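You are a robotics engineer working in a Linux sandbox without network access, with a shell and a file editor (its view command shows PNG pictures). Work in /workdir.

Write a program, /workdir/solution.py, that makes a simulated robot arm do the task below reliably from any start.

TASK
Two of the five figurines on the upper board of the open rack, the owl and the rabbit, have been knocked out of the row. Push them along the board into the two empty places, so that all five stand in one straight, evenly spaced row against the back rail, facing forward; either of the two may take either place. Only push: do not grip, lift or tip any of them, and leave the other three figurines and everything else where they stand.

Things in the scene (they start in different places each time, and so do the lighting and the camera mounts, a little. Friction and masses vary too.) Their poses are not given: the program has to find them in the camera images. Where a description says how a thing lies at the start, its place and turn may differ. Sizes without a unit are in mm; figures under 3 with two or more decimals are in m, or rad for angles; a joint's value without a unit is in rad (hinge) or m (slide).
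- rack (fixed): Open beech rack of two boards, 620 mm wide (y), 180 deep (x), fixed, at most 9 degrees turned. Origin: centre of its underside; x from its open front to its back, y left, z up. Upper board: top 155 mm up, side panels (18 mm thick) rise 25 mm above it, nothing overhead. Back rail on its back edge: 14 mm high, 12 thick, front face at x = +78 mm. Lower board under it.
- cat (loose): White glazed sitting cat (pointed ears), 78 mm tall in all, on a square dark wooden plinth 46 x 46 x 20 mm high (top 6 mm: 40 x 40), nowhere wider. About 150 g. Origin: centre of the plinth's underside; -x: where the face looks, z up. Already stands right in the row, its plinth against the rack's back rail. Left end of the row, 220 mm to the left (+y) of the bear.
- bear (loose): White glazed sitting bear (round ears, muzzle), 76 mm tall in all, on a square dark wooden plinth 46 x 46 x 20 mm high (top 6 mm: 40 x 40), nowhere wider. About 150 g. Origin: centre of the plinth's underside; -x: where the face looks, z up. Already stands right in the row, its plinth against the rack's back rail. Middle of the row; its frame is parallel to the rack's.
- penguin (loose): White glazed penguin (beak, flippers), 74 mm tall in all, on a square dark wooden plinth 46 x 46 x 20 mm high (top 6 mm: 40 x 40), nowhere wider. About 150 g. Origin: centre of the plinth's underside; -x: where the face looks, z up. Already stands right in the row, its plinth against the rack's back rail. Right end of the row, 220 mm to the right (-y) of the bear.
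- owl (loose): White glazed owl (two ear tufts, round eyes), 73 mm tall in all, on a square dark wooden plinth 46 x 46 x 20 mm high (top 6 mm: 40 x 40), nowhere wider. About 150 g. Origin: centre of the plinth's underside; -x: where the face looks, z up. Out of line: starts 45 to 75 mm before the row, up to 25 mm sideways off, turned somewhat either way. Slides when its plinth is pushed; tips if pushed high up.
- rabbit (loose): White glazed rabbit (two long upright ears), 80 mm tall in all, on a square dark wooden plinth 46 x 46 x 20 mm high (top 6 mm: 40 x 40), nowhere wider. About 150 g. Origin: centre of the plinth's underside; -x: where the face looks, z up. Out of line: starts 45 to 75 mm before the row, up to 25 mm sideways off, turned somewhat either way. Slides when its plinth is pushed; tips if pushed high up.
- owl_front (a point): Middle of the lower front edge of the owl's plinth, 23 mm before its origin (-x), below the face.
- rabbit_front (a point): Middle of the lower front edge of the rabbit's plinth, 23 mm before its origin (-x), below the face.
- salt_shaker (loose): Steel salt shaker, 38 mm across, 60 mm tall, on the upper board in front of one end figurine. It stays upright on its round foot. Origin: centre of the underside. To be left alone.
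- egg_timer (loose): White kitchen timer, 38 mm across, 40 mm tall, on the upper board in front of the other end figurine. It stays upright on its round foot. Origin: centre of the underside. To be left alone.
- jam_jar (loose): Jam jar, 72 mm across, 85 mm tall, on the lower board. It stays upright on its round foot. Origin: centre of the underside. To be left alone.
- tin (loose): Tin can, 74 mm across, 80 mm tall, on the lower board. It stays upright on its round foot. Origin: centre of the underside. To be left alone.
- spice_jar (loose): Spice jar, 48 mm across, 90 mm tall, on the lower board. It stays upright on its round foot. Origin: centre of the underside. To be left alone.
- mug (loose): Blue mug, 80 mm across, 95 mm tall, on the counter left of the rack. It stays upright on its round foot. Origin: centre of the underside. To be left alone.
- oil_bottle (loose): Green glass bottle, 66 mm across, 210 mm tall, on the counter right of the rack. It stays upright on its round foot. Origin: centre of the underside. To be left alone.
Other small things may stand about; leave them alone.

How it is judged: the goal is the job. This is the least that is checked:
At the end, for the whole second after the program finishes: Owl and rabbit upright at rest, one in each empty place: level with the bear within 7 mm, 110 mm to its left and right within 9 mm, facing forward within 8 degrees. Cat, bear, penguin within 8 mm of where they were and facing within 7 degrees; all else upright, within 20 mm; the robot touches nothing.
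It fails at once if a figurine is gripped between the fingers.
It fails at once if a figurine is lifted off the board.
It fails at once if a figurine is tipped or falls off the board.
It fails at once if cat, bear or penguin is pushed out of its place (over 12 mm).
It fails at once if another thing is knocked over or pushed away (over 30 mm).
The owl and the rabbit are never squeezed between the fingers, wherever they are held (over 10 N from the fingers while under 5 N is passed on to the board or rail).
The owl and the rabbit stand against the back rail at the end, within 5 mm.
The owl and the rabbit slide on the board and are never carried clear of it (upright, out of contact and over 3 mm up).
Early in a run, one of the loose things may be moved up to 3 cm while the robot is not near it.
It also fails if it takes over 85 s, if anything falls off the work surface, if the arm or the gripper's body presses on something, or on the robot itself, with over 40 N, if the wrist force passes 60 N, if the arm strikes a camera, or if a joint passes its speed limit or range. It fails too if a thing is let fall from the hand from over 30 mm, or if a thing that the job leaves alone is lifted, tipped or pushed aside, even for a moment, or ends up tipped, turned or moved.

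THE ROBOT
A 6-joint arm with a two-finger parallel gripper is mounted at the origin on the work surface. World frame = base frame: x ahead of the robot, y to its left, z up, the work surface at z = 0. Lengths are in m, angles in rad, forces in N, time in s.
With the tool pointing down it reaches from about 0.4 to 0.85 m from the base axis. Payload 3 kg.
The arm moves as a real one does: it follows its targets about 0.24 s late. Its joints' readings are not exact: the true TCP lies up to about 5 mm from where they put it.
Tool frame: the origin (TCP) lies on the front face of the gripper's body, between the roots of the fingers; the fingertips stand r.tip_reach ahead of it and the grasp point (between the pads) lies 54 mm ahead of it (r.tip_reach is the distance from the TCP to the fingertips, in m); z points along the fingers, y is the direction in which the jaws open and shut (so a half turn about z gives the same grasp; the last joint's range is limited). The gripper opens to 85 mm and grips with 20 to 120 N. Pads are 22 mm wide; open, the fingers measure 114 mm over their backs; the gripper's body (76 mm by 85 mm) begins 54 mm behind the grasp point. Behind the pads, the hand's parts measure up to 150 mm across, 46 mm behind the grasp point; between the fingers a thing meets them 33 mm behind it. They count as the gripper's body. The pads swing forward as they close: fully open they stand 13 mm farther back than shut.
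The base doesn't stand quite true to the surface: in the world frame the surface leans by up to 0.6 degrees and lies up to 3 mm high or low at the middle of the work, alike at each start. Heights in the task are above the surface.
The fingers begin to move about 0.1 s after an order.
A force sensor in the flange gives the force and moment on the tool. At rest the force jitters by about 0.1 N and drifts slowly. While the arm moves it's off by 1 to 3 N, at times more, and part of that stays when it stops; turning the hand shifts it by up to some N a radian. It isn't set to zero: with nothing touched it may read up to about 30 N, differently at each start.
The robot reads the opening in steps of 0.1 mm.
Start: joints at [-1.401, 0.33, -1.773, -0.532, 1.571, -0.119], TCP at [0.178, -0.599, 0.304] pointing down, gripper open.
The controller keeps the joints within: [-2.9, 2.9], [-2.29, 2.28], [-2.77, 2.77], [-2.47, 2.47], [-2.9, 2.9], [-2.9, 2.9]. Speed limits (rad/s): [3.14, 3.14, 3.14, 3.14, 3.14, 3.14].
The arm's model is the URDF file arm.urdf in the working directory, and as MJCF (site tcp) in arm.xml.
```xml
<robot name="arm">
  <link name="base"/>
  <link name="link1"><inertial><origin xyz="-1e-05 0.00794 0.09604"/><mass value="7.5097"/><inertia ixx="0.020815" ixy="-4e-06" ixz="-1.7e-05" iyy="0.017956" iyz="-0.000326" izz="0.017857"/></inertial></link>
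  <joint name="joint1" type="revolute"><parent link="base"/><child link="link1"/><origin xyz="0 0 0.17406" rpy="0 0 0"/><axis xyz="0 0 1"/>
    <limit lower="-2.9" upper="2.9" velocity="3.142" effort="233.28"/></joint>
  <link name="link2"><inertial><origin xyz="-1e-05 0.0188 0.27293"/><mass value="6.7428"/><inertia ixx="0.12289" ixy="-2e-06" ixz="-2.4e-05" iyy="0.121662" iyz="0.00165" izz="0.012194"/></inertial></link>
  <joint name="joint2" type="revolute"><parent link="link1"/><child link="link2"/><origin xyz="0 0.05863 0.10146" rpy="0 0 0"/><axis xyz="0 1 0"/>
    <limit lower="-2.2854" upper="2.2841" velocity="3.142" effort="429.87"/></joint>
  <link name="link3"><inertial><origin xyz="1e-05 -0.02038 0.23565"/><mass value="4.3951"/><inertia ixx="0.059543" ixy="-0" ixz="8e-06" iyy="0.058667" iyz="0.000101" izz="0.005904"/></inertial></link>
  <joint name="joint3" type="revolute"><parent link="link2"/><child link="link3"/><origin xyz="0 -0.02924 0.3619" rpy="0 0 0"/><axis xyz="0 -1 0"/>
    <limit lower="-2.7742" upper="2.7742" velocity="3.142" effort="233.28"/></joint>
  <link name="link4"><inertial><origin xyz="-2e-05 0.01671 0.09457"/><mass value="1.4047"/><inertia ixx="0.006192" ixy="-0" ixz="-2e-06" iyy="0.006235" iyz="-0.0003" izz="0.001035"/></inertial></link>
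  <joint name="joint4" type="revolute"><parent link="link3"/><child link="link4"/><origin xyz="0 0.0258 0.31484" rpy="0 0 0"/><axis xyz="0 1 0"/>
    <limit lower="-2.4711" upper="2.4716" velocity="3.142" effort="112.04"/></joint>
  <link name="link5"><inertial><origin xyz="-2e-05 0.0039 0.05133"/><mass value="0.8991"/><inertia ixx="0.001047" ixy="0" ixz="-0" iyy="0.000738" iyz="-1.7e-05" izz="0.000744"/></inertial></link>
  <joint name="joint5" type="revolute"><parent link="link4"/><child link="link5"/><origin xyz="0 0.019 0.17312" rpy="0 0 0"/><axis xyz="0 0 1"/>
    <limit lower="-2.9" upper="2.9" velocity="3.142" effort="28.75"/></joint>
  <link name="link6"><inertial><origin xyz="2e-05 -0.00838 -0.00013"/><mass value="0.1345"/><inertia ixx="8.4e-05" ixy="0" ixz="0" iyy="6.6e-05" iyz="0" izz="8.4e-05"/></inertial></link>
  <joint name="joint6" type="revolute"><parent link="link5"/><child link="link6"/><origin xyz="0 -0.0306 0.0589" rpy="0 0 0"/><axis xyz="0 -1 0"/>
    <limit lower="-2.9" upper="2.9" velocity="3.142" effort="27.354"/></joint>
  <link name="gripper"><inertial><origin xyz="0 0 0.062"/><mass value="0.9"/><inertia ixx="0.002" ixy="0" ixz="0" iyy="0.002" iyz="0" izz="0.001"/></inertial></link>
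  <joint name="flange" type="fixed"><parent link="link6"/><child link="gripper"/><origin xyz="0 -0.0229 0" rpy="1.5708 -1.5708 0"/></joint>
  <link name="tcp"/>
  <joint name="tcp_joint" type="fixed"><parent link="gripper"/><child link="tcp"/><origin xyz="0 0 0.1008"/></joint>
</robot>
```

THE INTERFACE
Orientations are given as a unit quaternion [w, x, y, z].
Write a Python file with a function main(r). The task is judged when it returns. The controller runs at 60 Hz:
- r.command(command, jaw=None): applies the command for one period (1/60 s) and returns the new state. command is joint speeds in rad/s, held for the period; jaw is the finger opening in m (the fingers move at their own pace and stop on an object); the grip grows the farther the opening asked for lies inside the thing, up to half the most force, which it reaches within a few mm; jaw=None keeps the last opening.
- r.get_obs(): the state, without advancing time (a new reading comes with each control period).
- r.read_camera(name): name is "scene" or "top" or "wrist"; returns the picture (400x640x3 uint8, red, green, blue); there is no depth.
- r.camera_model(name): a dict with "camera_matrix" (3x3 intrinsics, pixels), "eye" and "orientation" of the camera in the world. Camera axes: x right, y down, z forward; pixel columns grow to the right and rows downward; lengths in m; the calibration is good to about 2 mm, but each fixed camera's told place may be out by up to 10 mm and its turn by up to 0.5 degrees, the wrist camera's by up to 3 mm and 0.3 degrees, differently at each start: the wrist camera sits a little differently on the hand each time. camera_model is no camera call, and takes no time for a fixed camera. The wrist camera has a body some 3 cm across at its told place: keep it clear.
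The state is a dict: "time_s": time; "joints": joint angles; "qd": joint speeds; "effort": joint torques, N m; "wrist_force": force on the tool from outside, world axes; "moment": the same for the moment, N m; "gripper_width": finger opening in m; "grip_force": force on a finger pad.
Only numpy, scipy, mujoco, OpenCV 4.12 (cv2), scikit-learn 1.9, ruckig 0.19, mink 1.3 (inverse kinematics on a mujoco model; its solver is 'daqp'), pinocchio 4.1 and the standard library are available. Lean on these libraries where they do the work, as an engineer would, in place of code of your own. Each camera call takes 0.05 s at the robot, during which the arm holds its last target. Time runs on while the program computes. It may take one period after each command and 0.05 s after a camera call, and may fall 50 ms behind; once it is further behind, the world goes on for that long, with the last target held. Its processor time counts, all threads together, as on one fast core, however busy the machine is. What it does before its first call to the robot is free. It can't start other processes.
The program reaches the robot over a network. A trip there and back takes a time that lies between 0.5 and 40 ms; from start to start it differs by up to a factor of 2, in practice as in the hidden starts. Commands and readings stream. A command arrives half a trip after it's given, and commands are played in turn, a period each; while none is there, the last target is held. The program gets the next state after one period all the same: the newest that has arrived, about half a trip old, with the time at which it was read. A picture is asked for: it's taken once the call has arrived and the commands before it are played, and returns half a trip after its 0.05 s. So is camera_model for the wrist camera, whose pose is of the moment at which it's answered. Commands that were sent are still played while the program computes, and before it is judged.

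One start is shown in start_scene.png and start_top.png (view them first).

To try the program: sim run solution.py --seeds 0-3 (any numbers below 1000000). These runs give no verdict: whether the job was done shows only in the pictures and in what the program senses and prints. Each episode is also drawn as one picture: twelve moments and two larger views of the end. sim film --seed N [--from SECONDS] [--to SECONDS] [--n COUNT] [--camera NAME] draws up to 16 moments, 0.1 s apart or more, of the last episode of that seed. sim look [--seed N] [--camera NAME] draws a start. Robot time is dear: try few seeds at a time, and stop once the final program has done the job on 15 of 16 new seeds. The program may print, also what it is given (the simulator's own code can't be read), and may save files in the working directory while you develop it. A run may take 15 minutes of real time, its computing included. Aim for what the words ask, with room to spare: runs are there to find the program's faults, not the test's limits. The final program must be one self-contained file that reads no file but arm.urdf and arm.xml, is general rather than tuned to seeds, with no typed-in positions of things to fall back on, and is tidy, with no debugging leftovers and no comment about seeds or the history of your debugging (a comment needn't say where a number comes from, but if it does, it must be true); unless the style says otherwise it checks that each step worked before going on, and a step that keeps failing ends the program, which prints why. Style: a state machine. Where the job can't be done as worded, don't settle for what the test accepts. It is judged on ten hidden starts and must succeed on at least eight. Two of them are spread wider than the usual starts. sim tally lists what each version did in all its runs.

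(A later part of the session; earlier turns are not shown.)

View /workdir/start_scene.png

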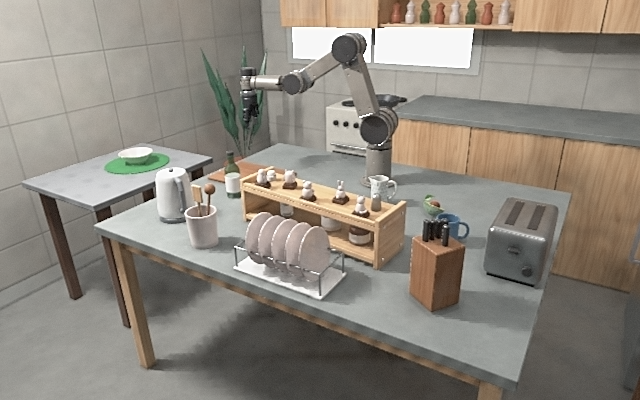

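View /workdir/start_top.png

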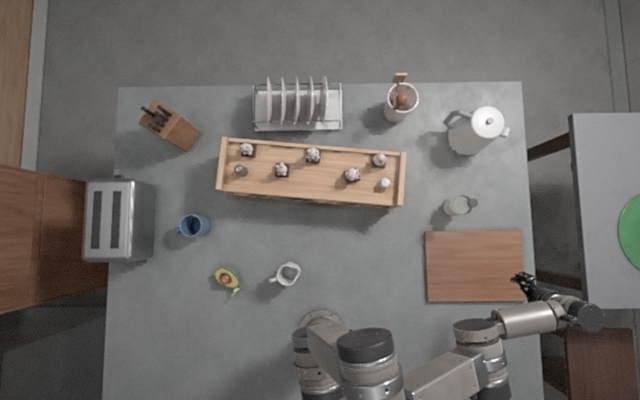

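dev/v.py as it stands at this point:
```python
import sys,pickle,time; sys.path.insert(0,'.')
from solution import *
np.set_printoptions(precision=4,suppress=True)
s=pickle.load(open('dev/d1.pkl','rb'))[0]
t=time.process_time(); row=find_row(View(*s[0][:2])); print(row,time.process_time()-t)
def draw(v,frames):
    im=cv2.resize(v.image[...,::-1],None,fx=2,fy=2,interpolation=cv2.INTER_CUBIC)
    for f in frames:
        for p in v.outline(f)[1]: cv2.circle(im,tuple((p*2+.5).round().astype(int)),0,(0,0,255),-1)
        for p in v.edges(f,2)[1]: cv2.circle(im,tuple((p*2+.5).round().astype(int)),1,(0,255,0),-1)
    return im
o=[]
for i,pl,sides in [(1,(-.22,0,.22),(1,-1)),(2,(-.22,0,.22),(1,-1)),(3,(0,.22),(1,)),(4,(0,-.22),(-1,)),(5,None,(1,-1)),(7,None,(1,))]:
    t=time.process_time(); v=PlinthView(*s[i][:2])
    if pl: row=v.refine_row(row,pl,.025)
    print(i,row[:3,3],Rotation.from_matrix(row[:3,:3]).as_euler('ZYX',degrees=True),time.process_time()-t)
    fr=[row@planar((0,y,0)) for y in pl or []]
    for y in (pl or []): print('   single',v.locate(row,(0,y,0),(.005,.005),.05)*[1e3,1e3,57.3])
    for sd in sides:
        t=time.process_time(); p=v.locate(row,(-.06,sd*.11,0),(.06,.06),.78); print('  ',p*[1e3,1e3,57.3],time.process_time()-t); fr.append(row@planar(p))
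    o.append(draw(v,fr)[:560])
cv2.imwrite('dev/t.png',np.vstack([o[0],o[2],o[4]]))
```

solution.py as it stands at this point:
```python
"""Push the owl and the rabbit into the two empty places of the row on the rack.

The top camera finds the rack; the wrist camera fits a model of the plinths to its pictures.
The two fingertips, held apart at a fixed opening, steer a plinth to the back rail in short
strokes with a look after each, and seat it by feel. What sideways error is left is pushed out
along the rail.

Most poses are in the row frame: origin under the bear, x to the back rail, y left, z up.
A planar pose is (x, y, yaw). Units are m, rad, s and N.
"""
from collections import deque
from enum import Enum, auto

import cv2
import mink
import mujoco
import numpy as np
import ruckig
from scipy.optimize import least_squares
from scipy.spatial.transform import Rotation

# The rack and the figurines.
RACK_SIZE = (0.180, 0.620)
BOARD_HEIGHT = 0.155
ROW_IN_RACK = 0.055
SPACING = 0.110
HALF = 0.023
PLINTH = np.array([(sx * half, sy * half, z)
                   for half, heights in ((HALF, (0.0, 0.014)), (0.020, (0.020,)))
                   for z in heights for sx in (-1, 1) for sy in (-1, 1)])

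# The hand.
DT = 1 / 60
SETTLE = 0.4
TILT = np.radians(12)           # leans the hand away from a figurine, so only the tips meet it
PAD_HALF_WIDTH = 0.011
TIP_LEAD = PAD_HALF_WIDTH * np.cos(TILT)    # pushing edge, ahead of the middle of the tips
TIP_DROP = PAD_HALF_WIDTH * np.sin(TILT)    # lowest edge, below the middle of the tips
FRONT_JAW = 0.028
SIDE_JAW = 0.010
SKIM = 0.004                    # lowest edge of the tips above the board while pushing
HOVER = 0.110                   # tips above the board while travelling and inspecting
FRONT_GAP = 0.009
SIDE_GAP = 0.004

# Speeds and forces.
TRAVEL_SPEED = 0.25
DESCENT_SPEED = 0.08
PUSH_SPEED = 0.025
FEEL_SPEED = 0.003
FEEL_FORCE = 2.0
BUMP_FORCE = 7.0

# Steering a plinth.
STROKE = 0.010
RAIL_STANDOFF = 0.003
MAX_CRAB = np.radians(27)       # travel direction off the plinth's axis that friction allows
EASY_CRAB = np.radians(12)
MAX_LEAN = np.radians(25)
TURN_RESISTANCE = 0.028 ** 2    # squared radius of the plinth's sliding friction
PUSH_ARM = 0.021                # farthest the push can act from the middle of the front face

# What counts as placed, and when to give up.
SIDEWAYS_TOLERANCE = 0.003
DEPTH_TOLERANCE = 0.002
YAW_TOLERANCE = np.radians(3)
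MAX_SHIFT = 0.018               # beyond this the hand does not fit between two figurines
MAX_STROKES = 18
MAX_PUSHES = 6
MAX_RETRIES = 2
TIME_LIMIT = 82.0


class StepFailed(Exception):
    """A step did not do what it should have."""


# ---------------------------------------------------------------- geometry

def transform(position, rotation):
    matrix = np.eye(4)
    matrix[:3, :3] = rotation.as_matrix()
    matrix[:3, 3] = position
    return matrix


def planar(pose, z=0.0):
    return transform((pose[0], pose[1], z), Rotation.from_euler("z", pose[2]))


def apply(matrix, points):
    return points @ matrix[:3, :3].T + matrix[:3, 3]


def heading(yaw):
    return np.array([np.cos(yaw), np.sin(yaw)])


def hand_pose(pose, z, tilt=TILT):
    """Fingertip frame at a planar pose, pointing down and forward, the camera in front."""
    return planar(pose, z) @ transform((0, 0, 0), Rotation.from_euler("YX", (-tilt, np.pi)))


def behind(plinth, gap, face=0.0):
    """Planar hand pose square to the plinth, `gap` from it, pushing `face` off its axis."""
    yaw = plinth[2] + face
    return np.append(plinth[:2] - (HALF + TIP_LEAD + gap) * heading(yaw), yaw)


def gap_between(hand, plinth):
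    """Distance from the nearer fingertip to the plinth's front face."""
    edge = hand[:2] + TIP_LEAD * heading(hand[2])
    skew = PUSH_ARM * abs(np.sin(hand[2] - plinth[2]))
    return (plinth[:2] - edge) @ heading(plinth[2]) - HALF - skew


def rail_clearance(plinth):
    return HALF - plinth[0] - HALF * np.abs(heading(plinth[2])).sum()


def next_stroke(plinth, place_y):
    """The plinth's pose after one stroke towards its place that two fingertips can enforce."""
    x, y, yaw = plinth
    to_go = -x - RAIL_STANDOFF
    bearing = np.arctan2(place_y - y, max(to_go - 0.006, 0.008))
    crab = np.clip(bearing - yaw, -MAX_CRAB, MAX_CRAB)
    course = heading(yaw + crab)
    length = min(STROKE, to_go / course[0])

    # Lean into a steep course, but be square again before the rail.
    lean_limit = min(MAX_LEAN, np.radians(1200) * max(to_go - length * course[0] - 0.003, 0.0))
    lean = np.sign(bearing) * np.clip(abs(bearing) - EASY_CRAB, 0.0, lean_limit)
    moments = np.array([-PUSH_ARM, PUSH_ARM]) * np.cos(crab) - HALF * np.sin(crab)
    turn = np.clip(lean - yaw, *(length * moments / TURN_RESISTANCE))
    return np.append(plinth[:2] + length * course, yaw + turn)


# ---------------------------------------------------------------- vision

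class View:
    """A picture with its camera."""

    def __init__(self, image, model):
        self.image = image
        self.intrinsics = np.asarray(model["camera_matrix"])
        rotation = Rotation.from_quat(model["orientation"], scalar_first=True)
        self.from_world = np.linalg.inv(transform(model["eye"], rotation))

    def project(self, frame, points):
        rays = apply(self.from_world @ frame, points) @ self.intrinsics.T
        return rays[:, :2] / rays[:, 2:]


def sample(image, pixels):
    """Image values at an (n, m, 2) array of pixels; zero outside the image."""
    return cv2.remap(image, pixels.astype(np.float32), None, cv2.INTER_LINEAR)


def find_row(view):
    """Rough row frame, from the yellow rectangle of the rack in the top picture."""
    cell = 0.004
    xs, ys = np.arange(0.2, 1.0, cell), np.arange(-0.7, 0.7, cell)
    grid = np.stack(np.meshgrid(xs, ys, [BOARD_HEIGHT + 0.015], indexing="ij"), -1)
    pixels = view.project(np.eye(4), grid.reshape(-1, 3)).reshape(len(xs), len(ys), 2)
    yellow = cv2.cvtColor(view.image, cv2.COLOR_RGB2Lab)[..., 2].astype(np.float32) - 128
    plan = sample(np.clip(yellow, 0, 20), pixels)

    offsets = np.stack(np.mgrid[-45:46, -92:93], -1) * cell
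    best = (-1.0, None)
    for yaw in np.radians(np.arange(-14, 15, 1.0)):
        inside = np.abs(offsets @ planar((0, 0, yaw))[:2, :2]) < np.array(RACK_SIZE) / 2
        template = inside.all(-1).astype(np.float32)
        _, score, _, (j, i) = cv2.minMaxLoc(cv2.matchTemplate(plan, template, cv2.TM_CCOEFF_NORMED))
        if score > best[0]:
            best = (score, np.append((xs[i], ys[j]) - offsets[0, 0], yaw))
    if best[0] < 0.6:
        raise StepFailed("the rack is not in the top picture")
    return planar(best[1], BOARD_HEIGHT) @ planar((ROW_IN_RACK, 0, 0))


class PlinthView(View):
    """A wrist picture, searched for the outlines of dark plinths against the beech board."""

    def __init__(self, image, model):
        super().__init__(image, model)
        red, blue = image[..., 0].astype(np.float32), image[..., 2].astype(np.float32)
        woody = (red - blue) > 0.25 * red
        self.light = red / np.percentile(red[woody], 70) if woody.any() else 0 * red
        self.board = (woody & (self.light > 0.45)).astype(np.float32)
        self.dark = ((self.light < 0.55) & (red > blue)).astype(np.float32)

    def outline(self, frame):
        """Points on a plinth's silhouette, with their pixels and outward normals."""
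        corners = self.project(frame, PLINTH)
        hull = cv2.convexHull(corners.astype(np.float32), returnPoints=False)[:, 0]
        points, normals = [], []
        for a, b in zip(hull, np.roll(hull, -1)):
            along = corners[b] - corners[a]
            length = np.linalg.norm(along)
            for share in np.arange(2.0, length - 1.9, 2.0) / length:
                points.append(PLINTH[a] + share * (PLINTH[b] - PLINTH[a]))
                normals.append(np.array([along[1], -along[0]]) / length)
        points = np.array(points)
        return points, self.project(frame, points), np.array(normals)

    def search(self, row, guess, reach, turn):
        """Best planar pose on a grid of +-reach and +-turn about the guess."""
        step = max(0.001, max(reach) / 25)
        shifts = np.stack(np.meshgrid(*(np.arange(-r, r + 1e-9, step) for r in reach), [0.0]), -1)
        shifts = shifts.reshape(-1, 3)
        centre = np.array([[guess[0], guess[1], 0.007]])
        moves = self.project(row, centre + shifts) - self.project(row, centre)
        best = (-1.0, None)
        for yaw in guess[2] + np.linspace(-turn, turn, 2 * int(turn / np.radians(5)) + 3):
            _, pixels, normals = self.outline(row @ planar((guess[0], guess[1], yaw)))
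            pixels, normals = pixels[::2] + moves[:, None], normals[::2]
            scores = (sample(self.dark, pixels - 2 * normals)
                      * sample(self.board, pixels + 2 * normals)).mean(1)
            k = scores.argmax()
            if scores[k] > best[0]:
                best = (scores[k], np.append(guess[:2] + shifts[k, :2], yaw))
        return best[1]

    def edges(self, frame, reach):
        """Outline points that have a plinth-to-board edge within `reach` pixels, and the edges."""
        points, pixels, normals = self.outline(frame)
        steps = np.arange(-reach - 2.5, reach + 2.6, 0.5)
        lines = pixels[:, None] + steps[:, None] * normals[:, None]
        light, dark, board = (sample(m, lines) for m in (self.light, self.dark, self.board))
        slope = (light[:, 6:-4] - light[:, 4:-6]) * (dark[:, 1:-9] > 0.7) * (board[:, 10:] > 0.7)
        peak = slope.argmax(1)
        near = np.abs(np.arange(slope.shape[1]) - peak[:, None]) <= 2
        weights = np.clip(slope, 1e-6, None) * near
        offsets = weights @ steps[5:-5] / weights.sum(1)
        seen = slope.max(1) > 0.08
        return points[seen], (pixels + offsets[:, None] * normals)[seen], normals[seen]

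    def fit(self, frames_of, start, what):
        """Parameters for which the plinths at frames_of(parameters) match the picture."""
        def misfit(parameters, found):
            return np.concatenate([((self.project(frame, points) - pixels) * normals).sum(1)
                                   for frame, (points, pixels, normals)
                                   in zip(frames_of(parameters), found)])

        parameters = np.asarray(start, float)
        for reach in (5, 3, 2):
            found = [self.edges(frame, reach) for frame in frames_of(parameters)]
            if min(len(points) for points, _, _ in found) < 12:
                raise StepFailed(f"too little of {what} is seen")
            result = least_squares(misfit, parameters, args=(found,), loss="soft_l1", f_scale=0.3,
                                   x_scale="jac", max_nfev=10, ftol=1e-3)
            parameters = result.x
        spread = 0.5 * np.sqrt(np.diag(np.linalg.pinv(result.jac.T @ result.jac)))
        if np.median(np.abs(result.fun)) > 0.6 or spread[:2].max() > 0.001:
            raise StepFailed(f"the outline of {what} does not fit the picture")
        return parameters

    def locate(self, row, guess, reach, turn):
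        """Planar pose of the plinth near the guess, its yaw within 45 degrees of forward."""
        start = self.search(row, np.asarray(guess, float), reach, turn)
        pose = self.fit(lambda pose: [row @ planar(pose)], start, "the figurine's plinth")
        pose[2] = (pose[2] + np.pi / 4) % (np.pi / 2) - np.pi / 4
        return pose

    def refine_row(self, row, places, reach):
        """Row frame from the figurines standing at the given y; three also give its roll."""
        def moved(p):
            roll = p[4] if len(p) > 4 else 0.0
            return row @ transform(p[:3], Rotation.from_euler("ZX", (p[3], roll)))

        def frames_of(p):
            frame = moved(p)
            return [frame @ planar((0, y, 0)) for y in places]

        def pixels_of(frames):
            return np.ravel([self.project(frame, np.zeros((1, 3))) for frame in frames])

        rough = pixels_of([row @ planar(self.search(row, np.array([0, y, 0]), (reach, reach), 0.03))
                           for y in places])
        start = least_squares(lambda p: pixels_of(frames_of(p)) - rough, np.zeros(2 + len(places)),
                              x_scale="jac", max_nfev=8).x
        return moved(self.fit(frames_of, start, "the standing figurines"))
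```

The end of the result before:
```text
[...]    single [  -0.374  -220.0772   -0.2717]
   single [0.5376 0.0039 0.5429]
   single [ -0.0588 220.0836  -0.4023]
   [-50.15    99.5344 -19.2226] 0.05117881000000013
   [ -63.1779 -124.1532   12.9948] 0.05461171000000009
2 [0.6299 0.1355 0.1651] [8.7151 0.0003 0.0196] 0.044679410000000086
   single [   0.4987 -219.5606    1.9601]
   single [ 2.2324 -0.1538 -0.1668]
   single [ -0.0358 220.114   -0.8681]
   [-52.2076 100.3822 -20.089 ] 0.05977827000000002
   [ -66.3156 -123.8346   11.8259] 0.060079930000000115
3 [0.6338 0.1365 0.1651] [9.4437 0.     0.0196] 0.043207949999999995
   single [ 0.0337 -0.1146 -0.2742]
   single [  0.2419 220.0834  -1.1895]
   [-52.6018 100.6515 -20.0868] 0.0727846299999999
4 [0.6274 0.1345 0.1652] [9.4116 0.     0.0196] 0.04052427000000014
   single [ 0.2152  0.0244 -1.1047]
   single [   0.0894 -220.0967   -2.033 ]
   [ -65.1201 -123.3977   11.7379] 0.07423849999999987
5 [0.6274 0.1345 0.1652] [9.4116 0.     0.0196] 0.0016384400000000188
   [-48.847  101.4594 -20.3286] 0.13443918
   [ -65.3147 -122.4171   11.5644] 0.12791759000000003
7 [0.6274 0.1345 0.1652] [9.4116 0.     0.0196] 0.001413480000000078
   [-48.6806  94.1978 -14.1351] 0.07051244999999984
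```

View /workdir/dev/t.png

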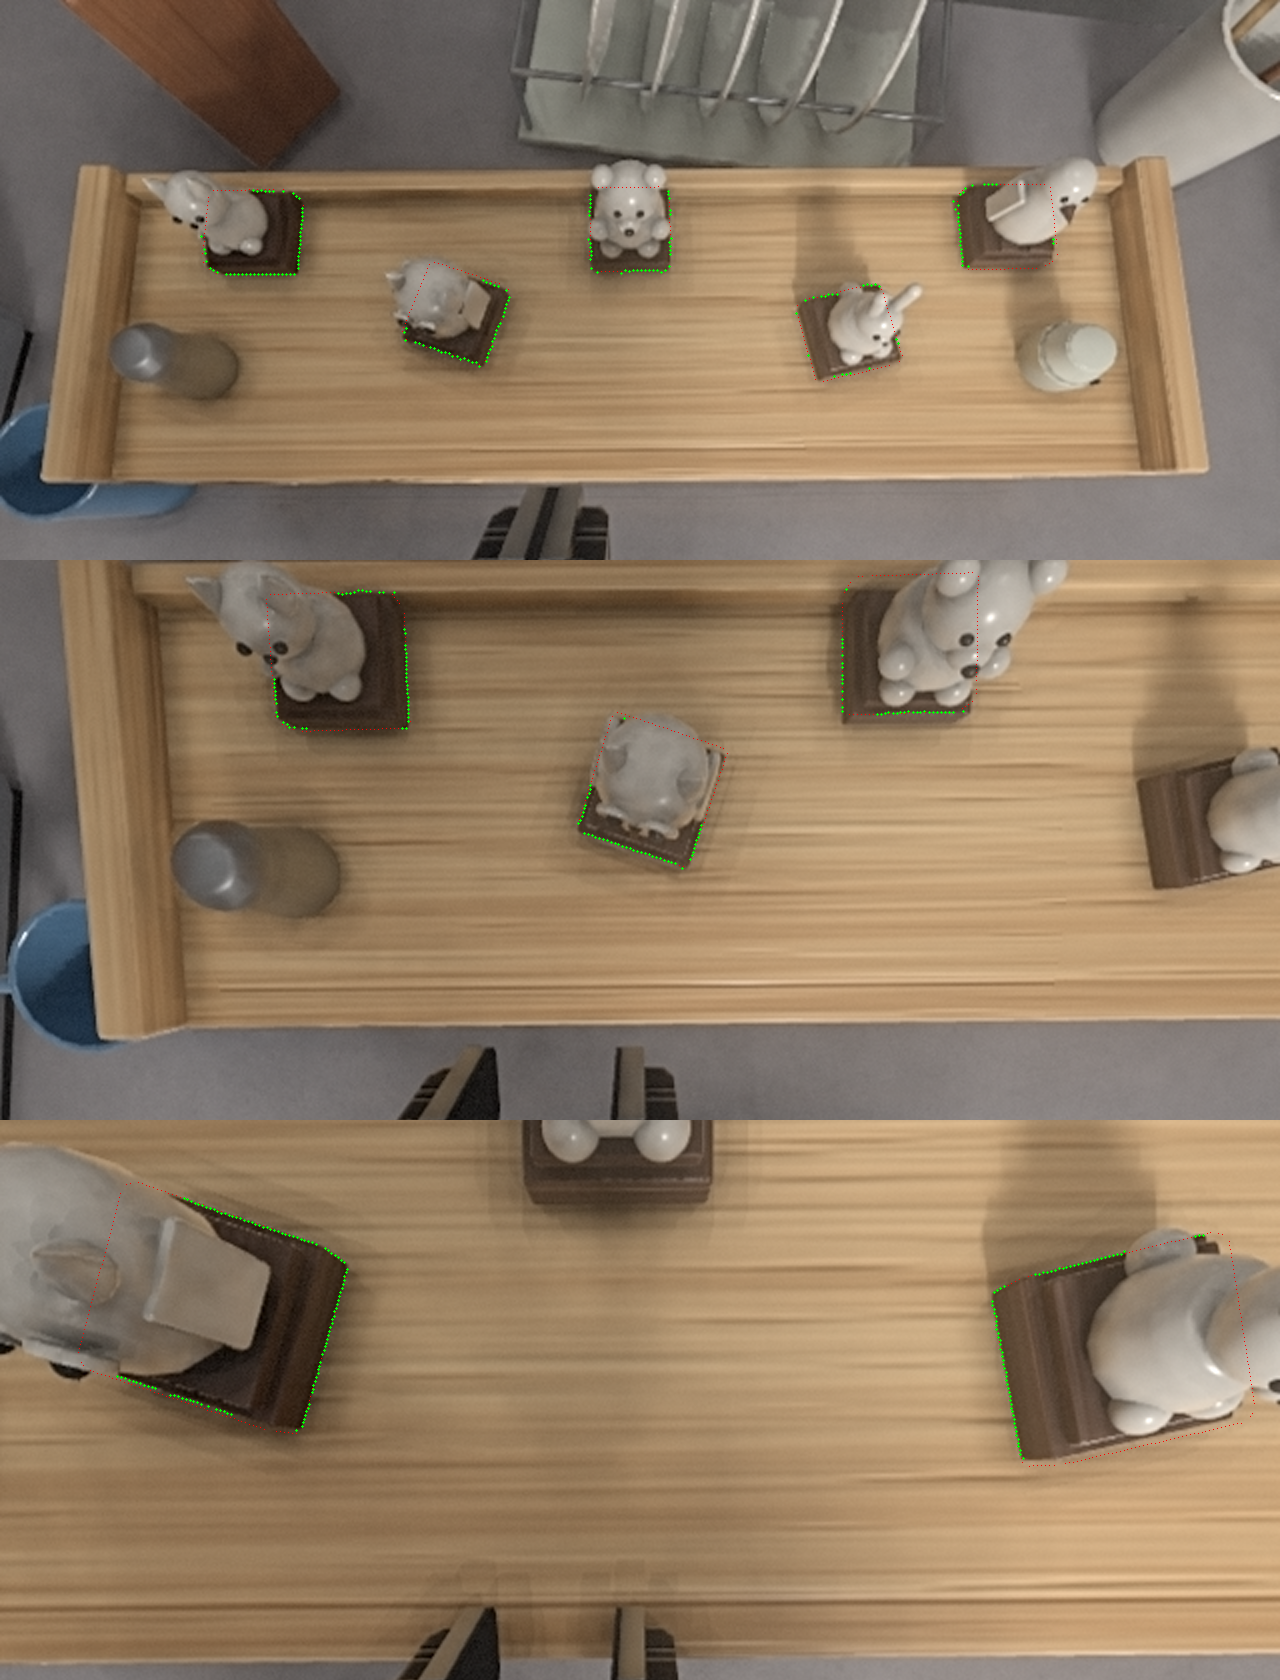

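```bash
cd /workdir; cat > dev/c.py <<'E'
import pickle,cv2,numpy as np
s=pickle.load(open('dev/d1.pkl','rb'))[0]
im=s[3][0]; print(im[68:90,455].tolist()); print(im[74:92,160].tolist()); print(im[60,414:428].tolist())
im=s[5][0]; print(im[160:175,535].tolist(),im[100,500:530:2].tolist(),im[30,530].tolist(), im[60,300].tolist(),im[120,300])
o=[]
for i in (3,5):
    f=s[i][0].astype(float)[:260]; r,g,b=f.transpose(2,0,1)
    w=(r-b)>.25*r; L=g/np.percentile(g[w],70)
    a=[L*200,((g-b)/(r+1))*700,(g/(r+1)-.55)*600]
    o.append(np.hstack([cv2.applyColorMap(np.clip(x,0,255).astype(np.uint8),cv2.COLORMAP_TURBO) for x in a]))
cv2.imwrite('dev/t.png',np.vstack(o))
E
python3 dev/c.py
```

View /workdir/dev/t.png

```text
[[170, 157, 144], [134, 119, 105], [99, 83, 69], [96, 79, 64], [94, 76, 62], [89, 71, 58], [87, 70, 57], [83, 66, 53], [113, 96, 82], [115, 97, 82], [112, 92, 77], [111, 91, 74], [110, 89, 70], [116, 95, 74], [127, 105, 82], [129, 106, 80], [138, 115, 86], [153, 129, 99], [159, 134, 103], [160, 134, 102], [156, 130, 98], [156, 130, 97]]
[[48, 36, 27], [46, 34, 25], [44, 33, 24], [47, 35, 27], [49, 37, 28], [52, 40, 30], [62, 49, 38], [55, 42, 30], [57, 44, 31], [57, 43, 29], [63, 49, 34], [74, 60, 43], [78, 63, 45], [80, 65, 46], [91, 74, 54], [100, 83, 62], [102, 84, 62], [102, 83, 61]]
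[[133, 111, 83], [126, 105, 78], [119, 98, 73], [115, 95, 71], [111, 92, 69], [107, 89, 67], [105, 87, 66], [90, 72, 53], [77, 59, 41], [79, 62, 44], [83, 66, 49], [81, 65, 48], [82, 66, 51], [72, 57, 43]]
[[82, 62, 46], [95, 74, 58], [123, 102, 86], [121, 100, 84], [111, 89, 74], [109, 86, 70], [112, 88, 70], [139, 114, 93], [164, 137, 112], [163, 135, 105], [165, 135, 103], [173, 141, 106], [179, 147, 111], [184, 151, 113], [183, 150, 112]] [[91, 70, 49], [93, 73, 54], [94, 73, 54], [94, 73, 53], [95, 74, 55], [95, 73, 54], [97, 75, 56], [103, 81, 64], [98, 77, 61], [88, 69, 54], [86, 68, 53], [81, 63, 48], [79, 60, 45], [81, 62, 46], [78, 58, 42]] [155, 127, 94] [141, 117, 87] [155 131  99]
```

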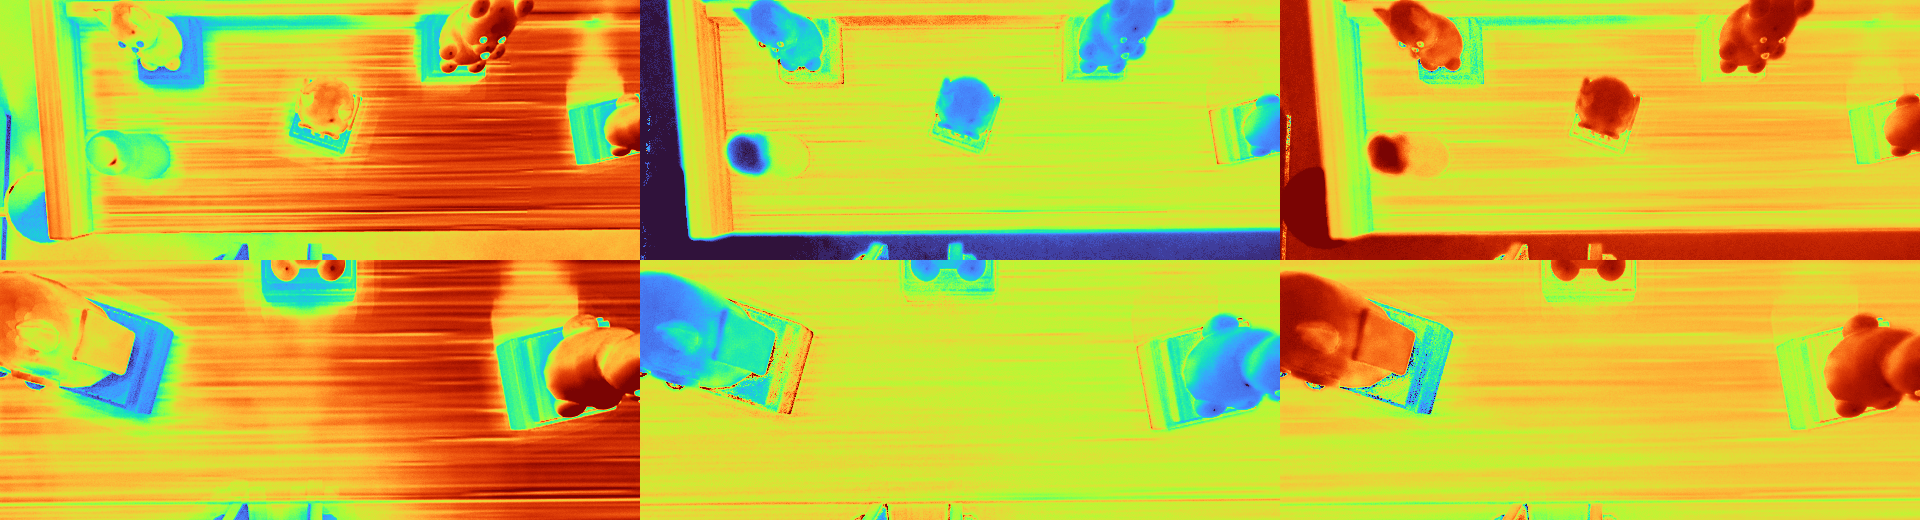

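```bash
cd /workdir; python3 - <<'E'
s=open('solution.py').read()
a=s.index('        red, blue = image[..., 0]'); b=s.index('    def outline')
s=s[:a]+'''        red, self.light, blue = cv2.split(image.astype(np.float32))
        saturation = (red - blue) / (red + 1)
        beech = np.percentile(saturation[:image.shape[0] // 2:4, ::4], 80)
        self.wood = saturation / max(beech, 0.1)    # near 1 on wood, far less on glaze and fingers

    def contrast(self, inner, outer):
        """How much darker than the outer pixels the inner ones are, where both show wood."""
        wooden = (sample(self.wood, inner) > 0.55) & (sample(self.wood, outer) > 0.75)
        return wooden * (1 - sample(self.light, inner) / (sample(self.light, outer) + 1))

'''+s[b:]
s=s.replace('''            scores = (sample(self.dark, pixels - 2 * normals)
                      * sample(self.board, pixels + 2 * normals)).mean(1)
''','''            contrast = self.contrast(pixels - 2 * normals, pixels + 2 * normals)
            scores = np.clip(contrast, -0.1, 0.35).mean(1)
''')
a=s.index('        steps = np.arange(-reach - 2.5'); b=s.index('        return points[seen]')
s=s[:a]+'''        steps = np.arange(-reach - 1.0, reach + 1.1, 0.5)
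        lines = pixels[:, None] + steps[:, None] * normals[:, None]
        across = normals[:, None]
        rise = sample(self.light, lines + 1.5 * across) - sample(self.light, lines - 1.5 * across)
        plausible = self.contrast(lines - 2 * across, lines + 2 * across) > 0.18
        peak = (rise * plausible)[:, 2:-2].argmax(1) + 2
        near = np.abs(np.arange(len(steps)) - peak[:, None]) <= 2
        weights = np.clip(rise, 1e-3, None) ** 4 * near
        offsets = weights @ steps / weights.sum(1)
        seen = plausible[np.arange(len(peak)), peak]
'''+s[b:]
open('solution.py','w').write(s)
E
python3 dev/v.py
```

View /workdir/dev/t.png

```text
[[ 0.9925 -0.1219  0.      0.6106]
 [ 0.1219  0.9925  0.      0.1427]
 [ 0.      0.      1.      0.155 ]
 [ 0.      0.      0.      1.    ]] 0.26483842
1 [0.6276 0.1347 0.164 ] [8.2074 0.     0.0595] 0.04617852
   single [  -0.194  -220.0519   -1.5118]
   single [ 0.015  -0.0309  0.7823]
   single [ -0.0269 219.9923  -0.0109]
   [-50.2918  99.6491 -19.6875] 0.07991172000000013
   [ -61.6884 -124.7196   13.0748] 0.08217068999999988
2 [0.6275 0.1351 0.1645] [8.1761 0.     0.1661] 0.059972460000000005
Traceback (most recent call last):
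  File "/workdir/dev/v.py", line 18, in <module>
    for y in (pl or []): print('   single',v.locate(row,(0,y,0),(.005,.005),.05)*[1e3,1e3,57.3])
                                           ~~~~~~~~^^^^^^^^^^^^^^^^^^^^^^^^^^^^^
  File "/workdir/solution.py", line 266, in locate
    pose = self.fit(lambda pose: [row @ planar(pose)], start, "the figurine's plinth")
  File "/workdir/solution.py", line 260, in fit
    raise StepFailed(f"the outline of {what} does not fit the picture")
solution.StepFailed: the outline of the figurine's plinth does not fit the picture
```

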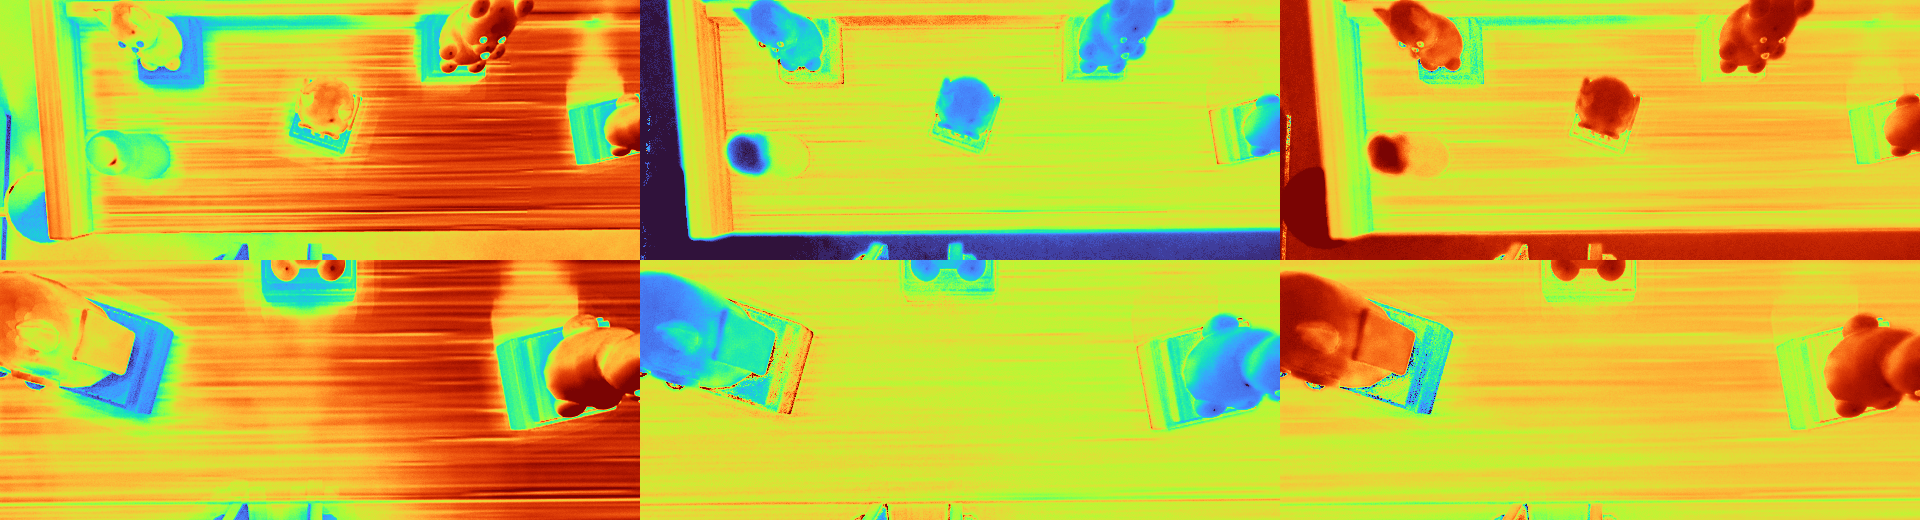

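```bash
cd /workdir; sed 's/^        if np.median(np.abs(result.fun)) > 0.6.*/        print("      fit",[len(f[0]) for f in found],np.median(abs(result.fun)).round(2),(spread*1e3).round(2))\n        if 0:/' solution.py > dev/sol_dbg.py; sed -i 's/from solution import/from sol_dbg import/' dev/v.py; python3 dev/v.py
```

View /workdir/dev/t.png

```text
[[ 0.9925 -0.1219  0.      0.6106]
 [ 0.1219  0.9925  0.      0.1427]
 [ 0.      0.      1.      0.155 ]
 [ 0.      0.      0.      1.    ]] 0.25384738000000007
      fit [50, 47, 55] 0.25 [0.14 0.13 0.24 0.82 1.6 ]
1 [0.6276 0.1347 0.164 ] [8.2074 0.     0.0595] 0.04807264
      fit [51] 0.31 [ 0.17  0.22 12.39]
   single [  -0.194  -220.0519   -1.5118]
      fit [46] 0.16 [0.18 0.15 8.35]
   single [ 0.015  -0.0309  0.7823]
      fit [55] 0.23 [0.16 0.16 9.82]
   single [ -0.0269 219.9923  -0.0109]
      fit [49] 0.37 [ 0.2   0.18 11.49]
   [-50.2918  99.6491 -19.6875] 0.07467920000000006
      fit [59] 0.31 [0.2  0.16 9.63]
   [ -61.6884 -124.7196   13.0748] 0.07549358000000006
      fit [57, 53, 67] 0.43 [0.17 0.11 0.21 0.89 1.34]
2 [0.6275 0.1351 0.1645] [8.1761 0.     0.1661] 0.0604646900000001
      fit [60] 1.12 [ 0.38  0.18 17.97]
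   single [   2.5136 -219.8764    4.3775]
      fit [53] 0.13 [0.14 0.12 7.61]
   single [-0.7452 -0.0378  0.6308]
      fit [67] 0.19 [0.12 0.13 7.05]
   single [  0.1329 219.9472   0.5302]
      fit [55] 0.16 [0.12 0.15 7.64]
   [-50.9115  99.7417 -18.7454] 0.07830647000000002
      fit [65] 0.17 [0.11 0.15 6.91]
   [ -62.1622 -124.9611   12.6239] 0.07894199000000013
      fit [76, 86] 0.44 [0.24 0.07 0.19 1.13]
3 [0.628  0.1355 0.1649] [7.9244 0.0008 0.1661] 0.0540030600000001
      fit [73] 0.71 [0.16 0.13 8.62]
   single [ 0.1963  0.0552 -1.6959]
      fit [86] 0.4 [0.12 0.1  5.82]
   single [ -0.0592 219.9837   0.5561]
      fit [59] 0.29 [0.11 0.13 6.45]
   [-49.345   99.2982 -18.8816] 0.10835368999999995
      fit [78, 81] 0.82 [0.23 0.11 0.29 1.14]
4 [0.627  0.1349 0.1636] [7.9926 0.0006 0.1661] 0.04907167000000001
      fit [77] 0.82 [0.22 0.12 7.97]
   single [-0.3657 -0.2021  2.2858]
      fit [82] 0.99 [ 0.13  0.19 12.85]
   single [  -0.0478 -219.6707    0.4462]
      fit [104] 0.38 [0.15 0.08 5.51]
   [ -61.7383 -125.574    13.225 ] 0.09548201999999995
5 [0.627  0.1349 0.1636] [7.9926 0.0006 0.1661] 0.0013433900000001664
      fit [136] 0.87 [0.1  0.05 3.34]
   [-50.3057 100.0926 -18.6928] 0.2388027399999999
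      fit [134] 0.65 [0.07 0.05 3.31]
   [ -60.6335 -125.302    13.3252] 0.22211475999999974
7 [0.627  0.1349 0.1636] [7.9926 0.0006 0.1661] 0.001751169999999913
      fit [65] 0.58 [0.12 0.21 7.69]
   [-50.8003  91.514  -14.151 ] 0.0957622899999997
```

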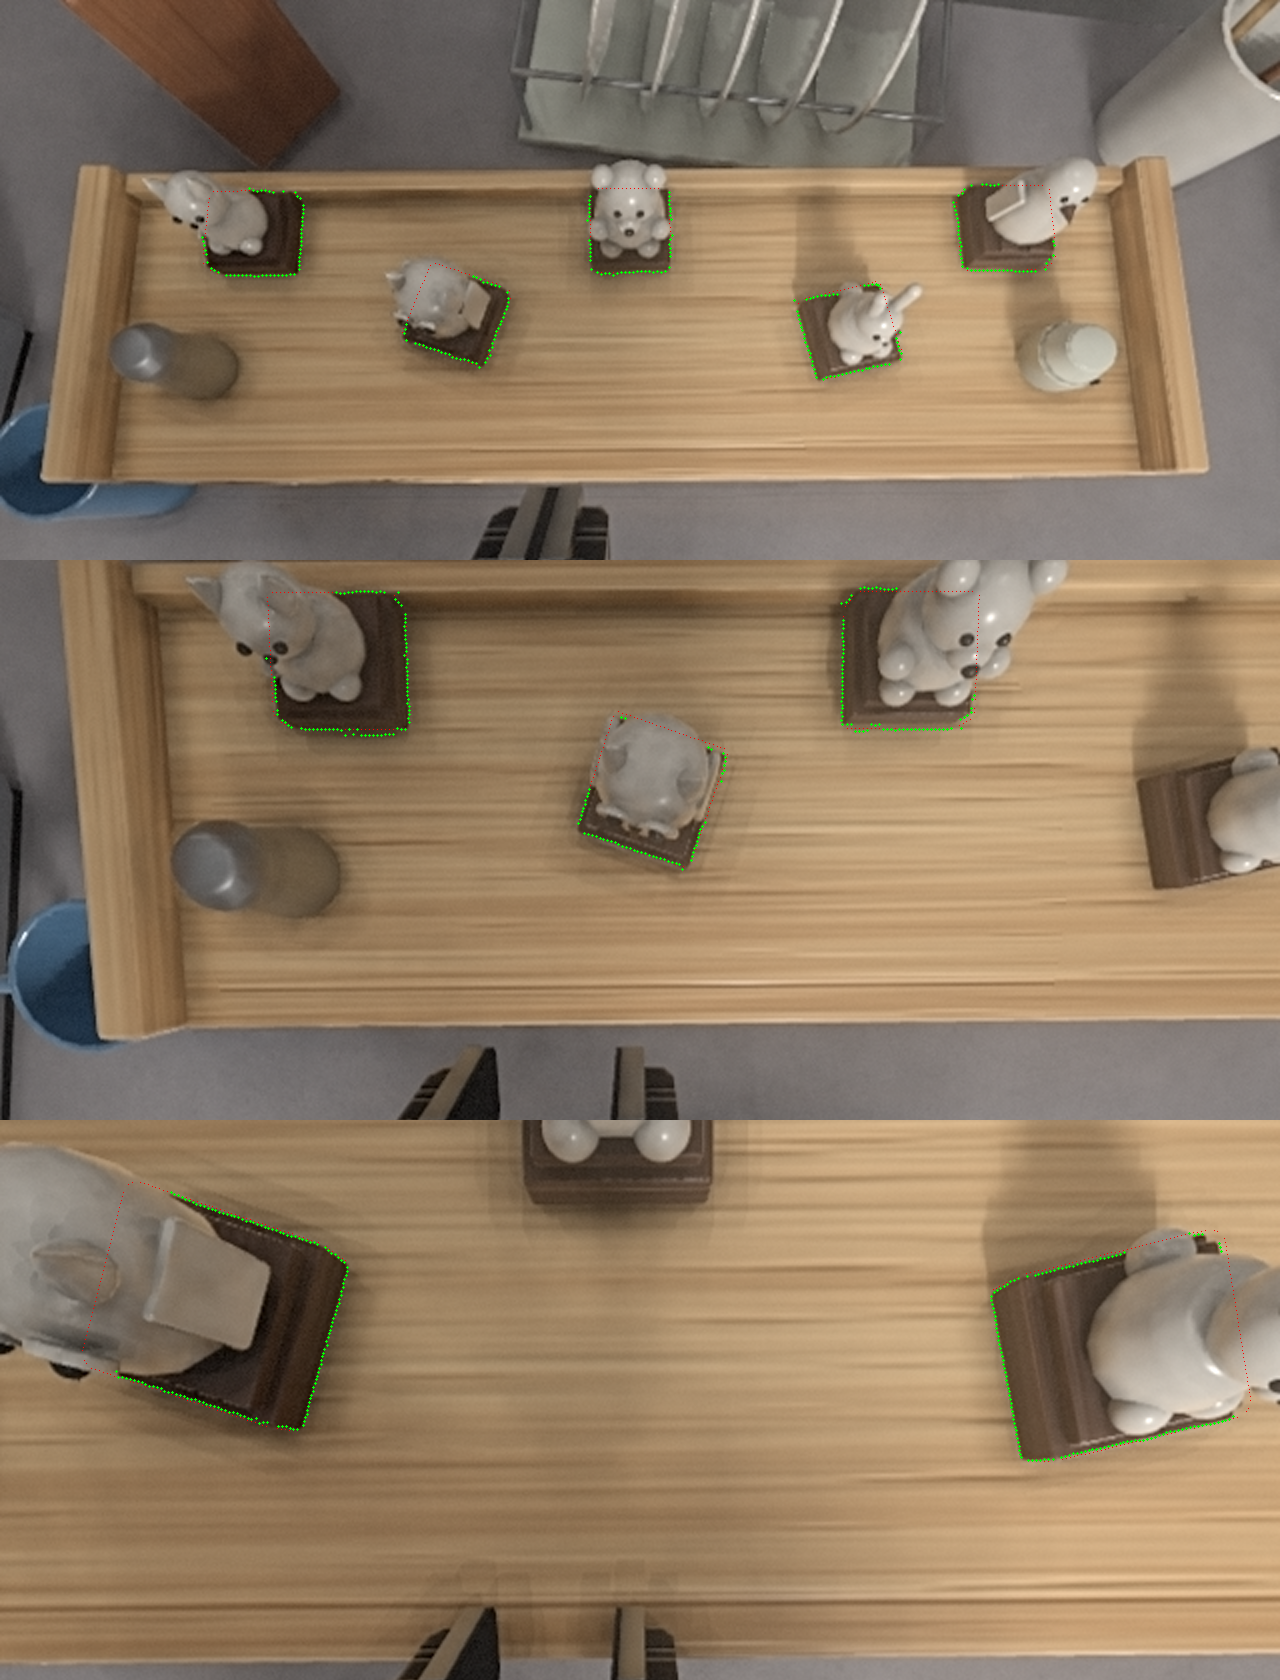

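```bash
cd /workdir; cat > dev/mock.py <<'E'
import sys; sys.path.insert(0,'.')
import solution as S
from solution import *
def make(mu,mf):
    g=FRONT_JAW/2+.004
    return mujoco.MjModel.from_xml_string(f'''<mujoco><option timestep=".002" cone="elliptic" impratio="10" integrator="implicitfast"/><default><geom solref=".004 1" solimp=".95 .99 .001"/></default><worldbody>
<geom type="box" size=".1 .3 .01" pos="-.05 0 -.01" friction="{mu}"/><geom type="box" size=".006 .3 .007" pos=".029 0 .007" friction="{mu}"/>
<body><freejoint/><inertial pos="0 0 .028" mass=".15" diaginertia="8e-5 8e-5 4e-5"/><geom type="box" size=".023 .023 .007" pos="0 0 .007" friction="{mu}"/></body>
<body gravcomp="1"><joint name="x" type="slide" axis="1 0 0" armature="2"/><joint name="y" type="slide" axis="0 1 0" armature="2"/><joint name="r" axis="0 0 1" armature=".01"/>
<body pos="0 0 {SKIM+TIP_DROP}" euler="0 -12 0" gravcomp="1">
<geom type="box" size=".011 .004 .018" pos="0 {g} .018" priority="1" friction="{mf}"/><geom type="box" size=".011 .004 .018" pos="0 -{g} .018" priority="1" friction="{mf}"/></body></body>
</worldbody><actuator><position joint="x" kp="15000" kv="400"/><position joint="y" kp="15000" kv="400"/><position joint="r" kp="100" kv="2"/></actuator></mujoco>''')
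def run(p,mu,mf,lat=0,verbose=False):
    m=make(mu,mf); d=mujoco.MjData(m); d.qpos[:7]=[p[0],p[1],0,np.cos(p[2]/2),0,0,np.sin(p[2]/2)]
    hand=behind(np.array(p),0.001); off=lambda h:np.r_[lat*heading(h[2]+np.pi/2),0]; d.qpos[7:]=d.ctrl[:]=hand+off(hand)
    pose=lambda:np.array([d.qpos[0],d.qpos[1],2*np.arctan2(d.qpos[6],d.qpos[3])]); F=0
    def go(h):
        nonlocal hand,F
        for u in np.linspace(0,1,250):
            x=hand+(h-hand)*u*u*(3-2*u); d.ctrl[:]=x+off(x); mujoco.mj_step(m,d); F=max(F,np.hypot(*d.qfrc_constraint[7:9]))
        mujoco.mj_step(m,d,30); hand=h
    for k in range(20):
        p=pose()
        if verbose: print((p*[1e3,1e3,57.3]).round(1), ((hand[:2]-behind(p,0)[:2])@heading(p[2]+np.pi/2)*1e3).round(1))
        if -p[0]<RAIL_STANDOFF+.0015: break
        if abs((hand[:2]-behind(p,0)[:2])@heading(p[2]+np.pi/2))>.002: go(behind(p,.001))
        go(behind(S.next_stroke(p,0),0))
    return p[1]*1e3,np.degrees(p[2]),k,F
if __name__=='__main__':
  for mu,mf,lat in ((.4,.8,0),(.4,.8,.003),(.4,.8,-.003),(.5,.45,0)):
    print(mu,mf,lat)
    for x in (-.045,-.06,-.075):
        for y in (0,-.012,-.025):
            print(x,y,' | '.join('%5.1f %5.1f %2d %4.1f'%run((x,y,np.radians(a)),mu,mf,lat) for a in (-30,-15,0,25)))
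  run((-.05,-.025,-.35),.4,.8,0,True)
E
python3 dev/mock.py
```

```text
0.4 0.8 0
-0.045 0  -1.9  -2.2  5  1.5 |   1.1  -0.0  5  1.0 |   0.0  -0.0  5  0.0 |  -0.3   0.0  5  1.5
-0.045 -0.012 -13.9  -3.0  5  1.5 |  -5.1  -0.0  5  1.6 |  -2.9  -0.0  5  1.6 |  -4.4  -0.0  5  2.3
-0.045 -0.025 -26.9  -3.0  5  1.5 | -18.1  -0.0  5  1.6 | -11.3  -0.0  5  1.9 |  -9.3  -0.0  5  2.8
-0.06 0  -1.5   0.0  6  1.5 |   1.3  -0.0  6  1.0 |   0.0   0.0  6  0.0 |  -0.4  -0.0  6  1.5
-0.06 -0.012 -11.4  -0.0  6  1.5 |  -3.5  -0.0  6  1.8 |  -2.8  -0.0  6  1.6 |  -2.9  -0.0  6  1.7
-0.06 -0.025 -24.4  -0.0  6  1.5 | -12.6   0.0  7  1.8 |  -6.3  -0.0  7  2.0 |  -8.1  -0.0  7  2.3
-0.075 0  -1.4   0.0  8  1.5 |   1.2  -0.0  8  1.0 |  -0.0   0.0  8  0.0 |  -0.3   0.0  8  1.5
-0.075 -0.012  -6.2  -0.0  8  1.7 |  -2.7  -0.0  8  1.5 |  -3.1  -0.0  8  1.4 |  -3.1  -0.0  8  1.8
-0.075 -0.025 -19.2  -0.0  8  1.7 |  -6.4   0.0  8  2.1 |  -5.0  -0.0  8  2.1 |  -5.7   0.0  8  2.3
0.4 0.8 0.003
-0.045 0  -1.6  -2.0  5  1.5 |   1.7  -0.0  5  0.8 |  -0.0  -0.0  5  0.8 |  -0.3  -0.0  5  1.1
-0.045 -0.012 -13.7  -3.0  5  1.5 |  -5.2  -0.0  5  1.6 |  -3.4  -0.0  5  1.4 |  -4.5  -0.0  5  1.8
-0.045 -0.025 -26.7  -3.0  5  1.5 | -18.2  -0.0  5  1.6 | -11.2  -0.0  5  2.2 |  -9.0  -0.0  5  2.8
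-0.06 0  -1.2  -0.0  6  1.5 |   1.6   0.0  6  0.8 |  -0.0  -0.0  6  0.8 |  -0.4  -0.0  6  1.1
-0.06 -0.012 -11.0  -0.0  6  1.5 |  -2.9  -0.0  6  1.6 |  -2.9  -0.0  6  1.6 |  -2.7  -0.0  6  1.7
-0.06 -0.025 -24.0  -0.0  6  1.5 | -12.1  -0.0  7  1.8 |  -6.1  -0.0  7  2.2 |  -7.1  -0.0  7  2.3
-0.075 0  -0.8   0.0  8  1.5 |   1.9  -0.0  8  0.8 |  -0.1  -0.0  8  0.8 |  -0.0  -0.0  8  1.4
-0.075 -0.012  -5.6  -0.0  8  1.7 |  -3.0  -0.0  8  1.6 |  -3.4  -0.0  8  1.5 |  -3.3  -0.0  8  1.7
-0.075 -0.025 -18.6  -0.0  8  1.7 |  -6.7  -0.0  8  2.2 |  -5.3  -0.0  8  1.6 |  -5.7  -0.0  8  2.2
0.4 0.8 -0.003
-0.045 0  -1.9  -2.1  5  1.6 |   1.1  -0.0  5  0.8 |   0.0   0.0  5  0.8 |  -0.4   0.0  5  1.2
-0.045 -0.012 -13.8  -3.1  5  1.6 |  -4.8   0.0  5  1.5 |  -3.7   0.0  5  1.4 |  -4.0  -0.0  5  1.9
-0.045 -0.025 -26.8  -3.1  5  1.6 | -17.8   0.0  5  1.5 | -10.8  -0.0  5  1.9 |  -9.6  -0.0  5  2.7
-0.06 0  -1.3  -0.0  6  1.6 |   1.2   0.0  6  0.9 |   0.0   0.0  6  0.8 |  -0.8   0.0  6  1.2
-0.06 -0.012 -11.1  -0.0  6  1.6 |  -2.9  -0.0  6  1.7 |  -3.2  -0.0  6  1.7 |  -3.2  -0.0  6  1.7
-0.06 -0.025 -24.1  -0.0  6  1.6 | -12.9   0.0  7  1.8 |  -6.5  -0.0  7  2.1 |  -8.1  -0.0  7  2.2
-0.075 0  -1.3   0.0  8  1.6 |   0.7  -0.0  8  0.7 |   0.1   0.0  8  0.8 |  -0.7   0.0  8  1.0
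-0.075 -0.012  -6.1  -0.0  8  1.8 |  -3.2  -0.0  8  1.3 |  -3.3  -0.0  8  1.6 |  -3.7   0.0  8  1.3
-0.075 -0.025 -19.1  -0.0  8  1.8 |  -6.4  -0.0  8  2.0 |  -5.3   0.0  8  1.9 |  -6.0  -0.0  8  2.5
0.5 0.45 0
-0.045 0  -4.0  -2.6  5  1.7 |   0.4  -0.0  5  1.2 |  -0.0   0.0  5  0.0 |   1.4  -0.0  5  1.2
-0.045 -0.012 -16.0  -2.6  5  1.7 |  -7.1  -0.0  5  1.1 |  -4.3  -0.0  5  1.2 |  -4.4  -0.0  5  1.5
-0.045 -0.025 -29.0  -2.6  5  1.7 | -20.1  -0.0  5  1.1 | -13.3  -0.0  5  2.1 | -11.0  -0.0  5  2.5
-0.06 0  -2.4  -0.0  6  1.7 |   0.2   0.0  6  1.2 |   0.0   0.0  6  0.0 |   1.3   0.0  6  1.2
-0.06 -0.012 -13.6  -0.0  7  1.7 |  -4.3  -0.0  7  1.4 |  -3.3  -0.0  6  1.3 |  -3.6  -0.0  6  1.5
-0.06 -0.025 -26.6  -0.0  7  1.7 | -15.5  -0.0  7  1.7 |  -8.4  -0.0  7  2.0 |  -8.9  -0.0  7  2.0
-0.075 0  -2.2  -0.0  8  1.7 |   0.2  -0.0  8  1.2 |   0.0   0.0  8  0.0 |   1.4  -0.0  8  1.2
-0.075 -0.012 -10.0  -0.0  8  1.7 |  -4.1  -0.0  8  1.3 |  -3.5  -0.0  8  1.2 |  -4.0  -0.0  8  1.7
-0.075 -0.025 -23.0  -0.0  8  1.7 |  -9.3  -0.0  9  2.2 |  -6.2  -0.0  8  1.8 |  -6.5  -0.0  8  1.7
[-50.  -25.  -20.1] -0.0
[-40.5 -25.2 -14. ] 1.4
[-31.  -24.8  -8. ] 1.9
[-21.7 -23.6  -1.9] 2.1
[-12.6 -20.8   4.1] 1.4
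[ -4.1 -19.2  -0. ] 3.6
```

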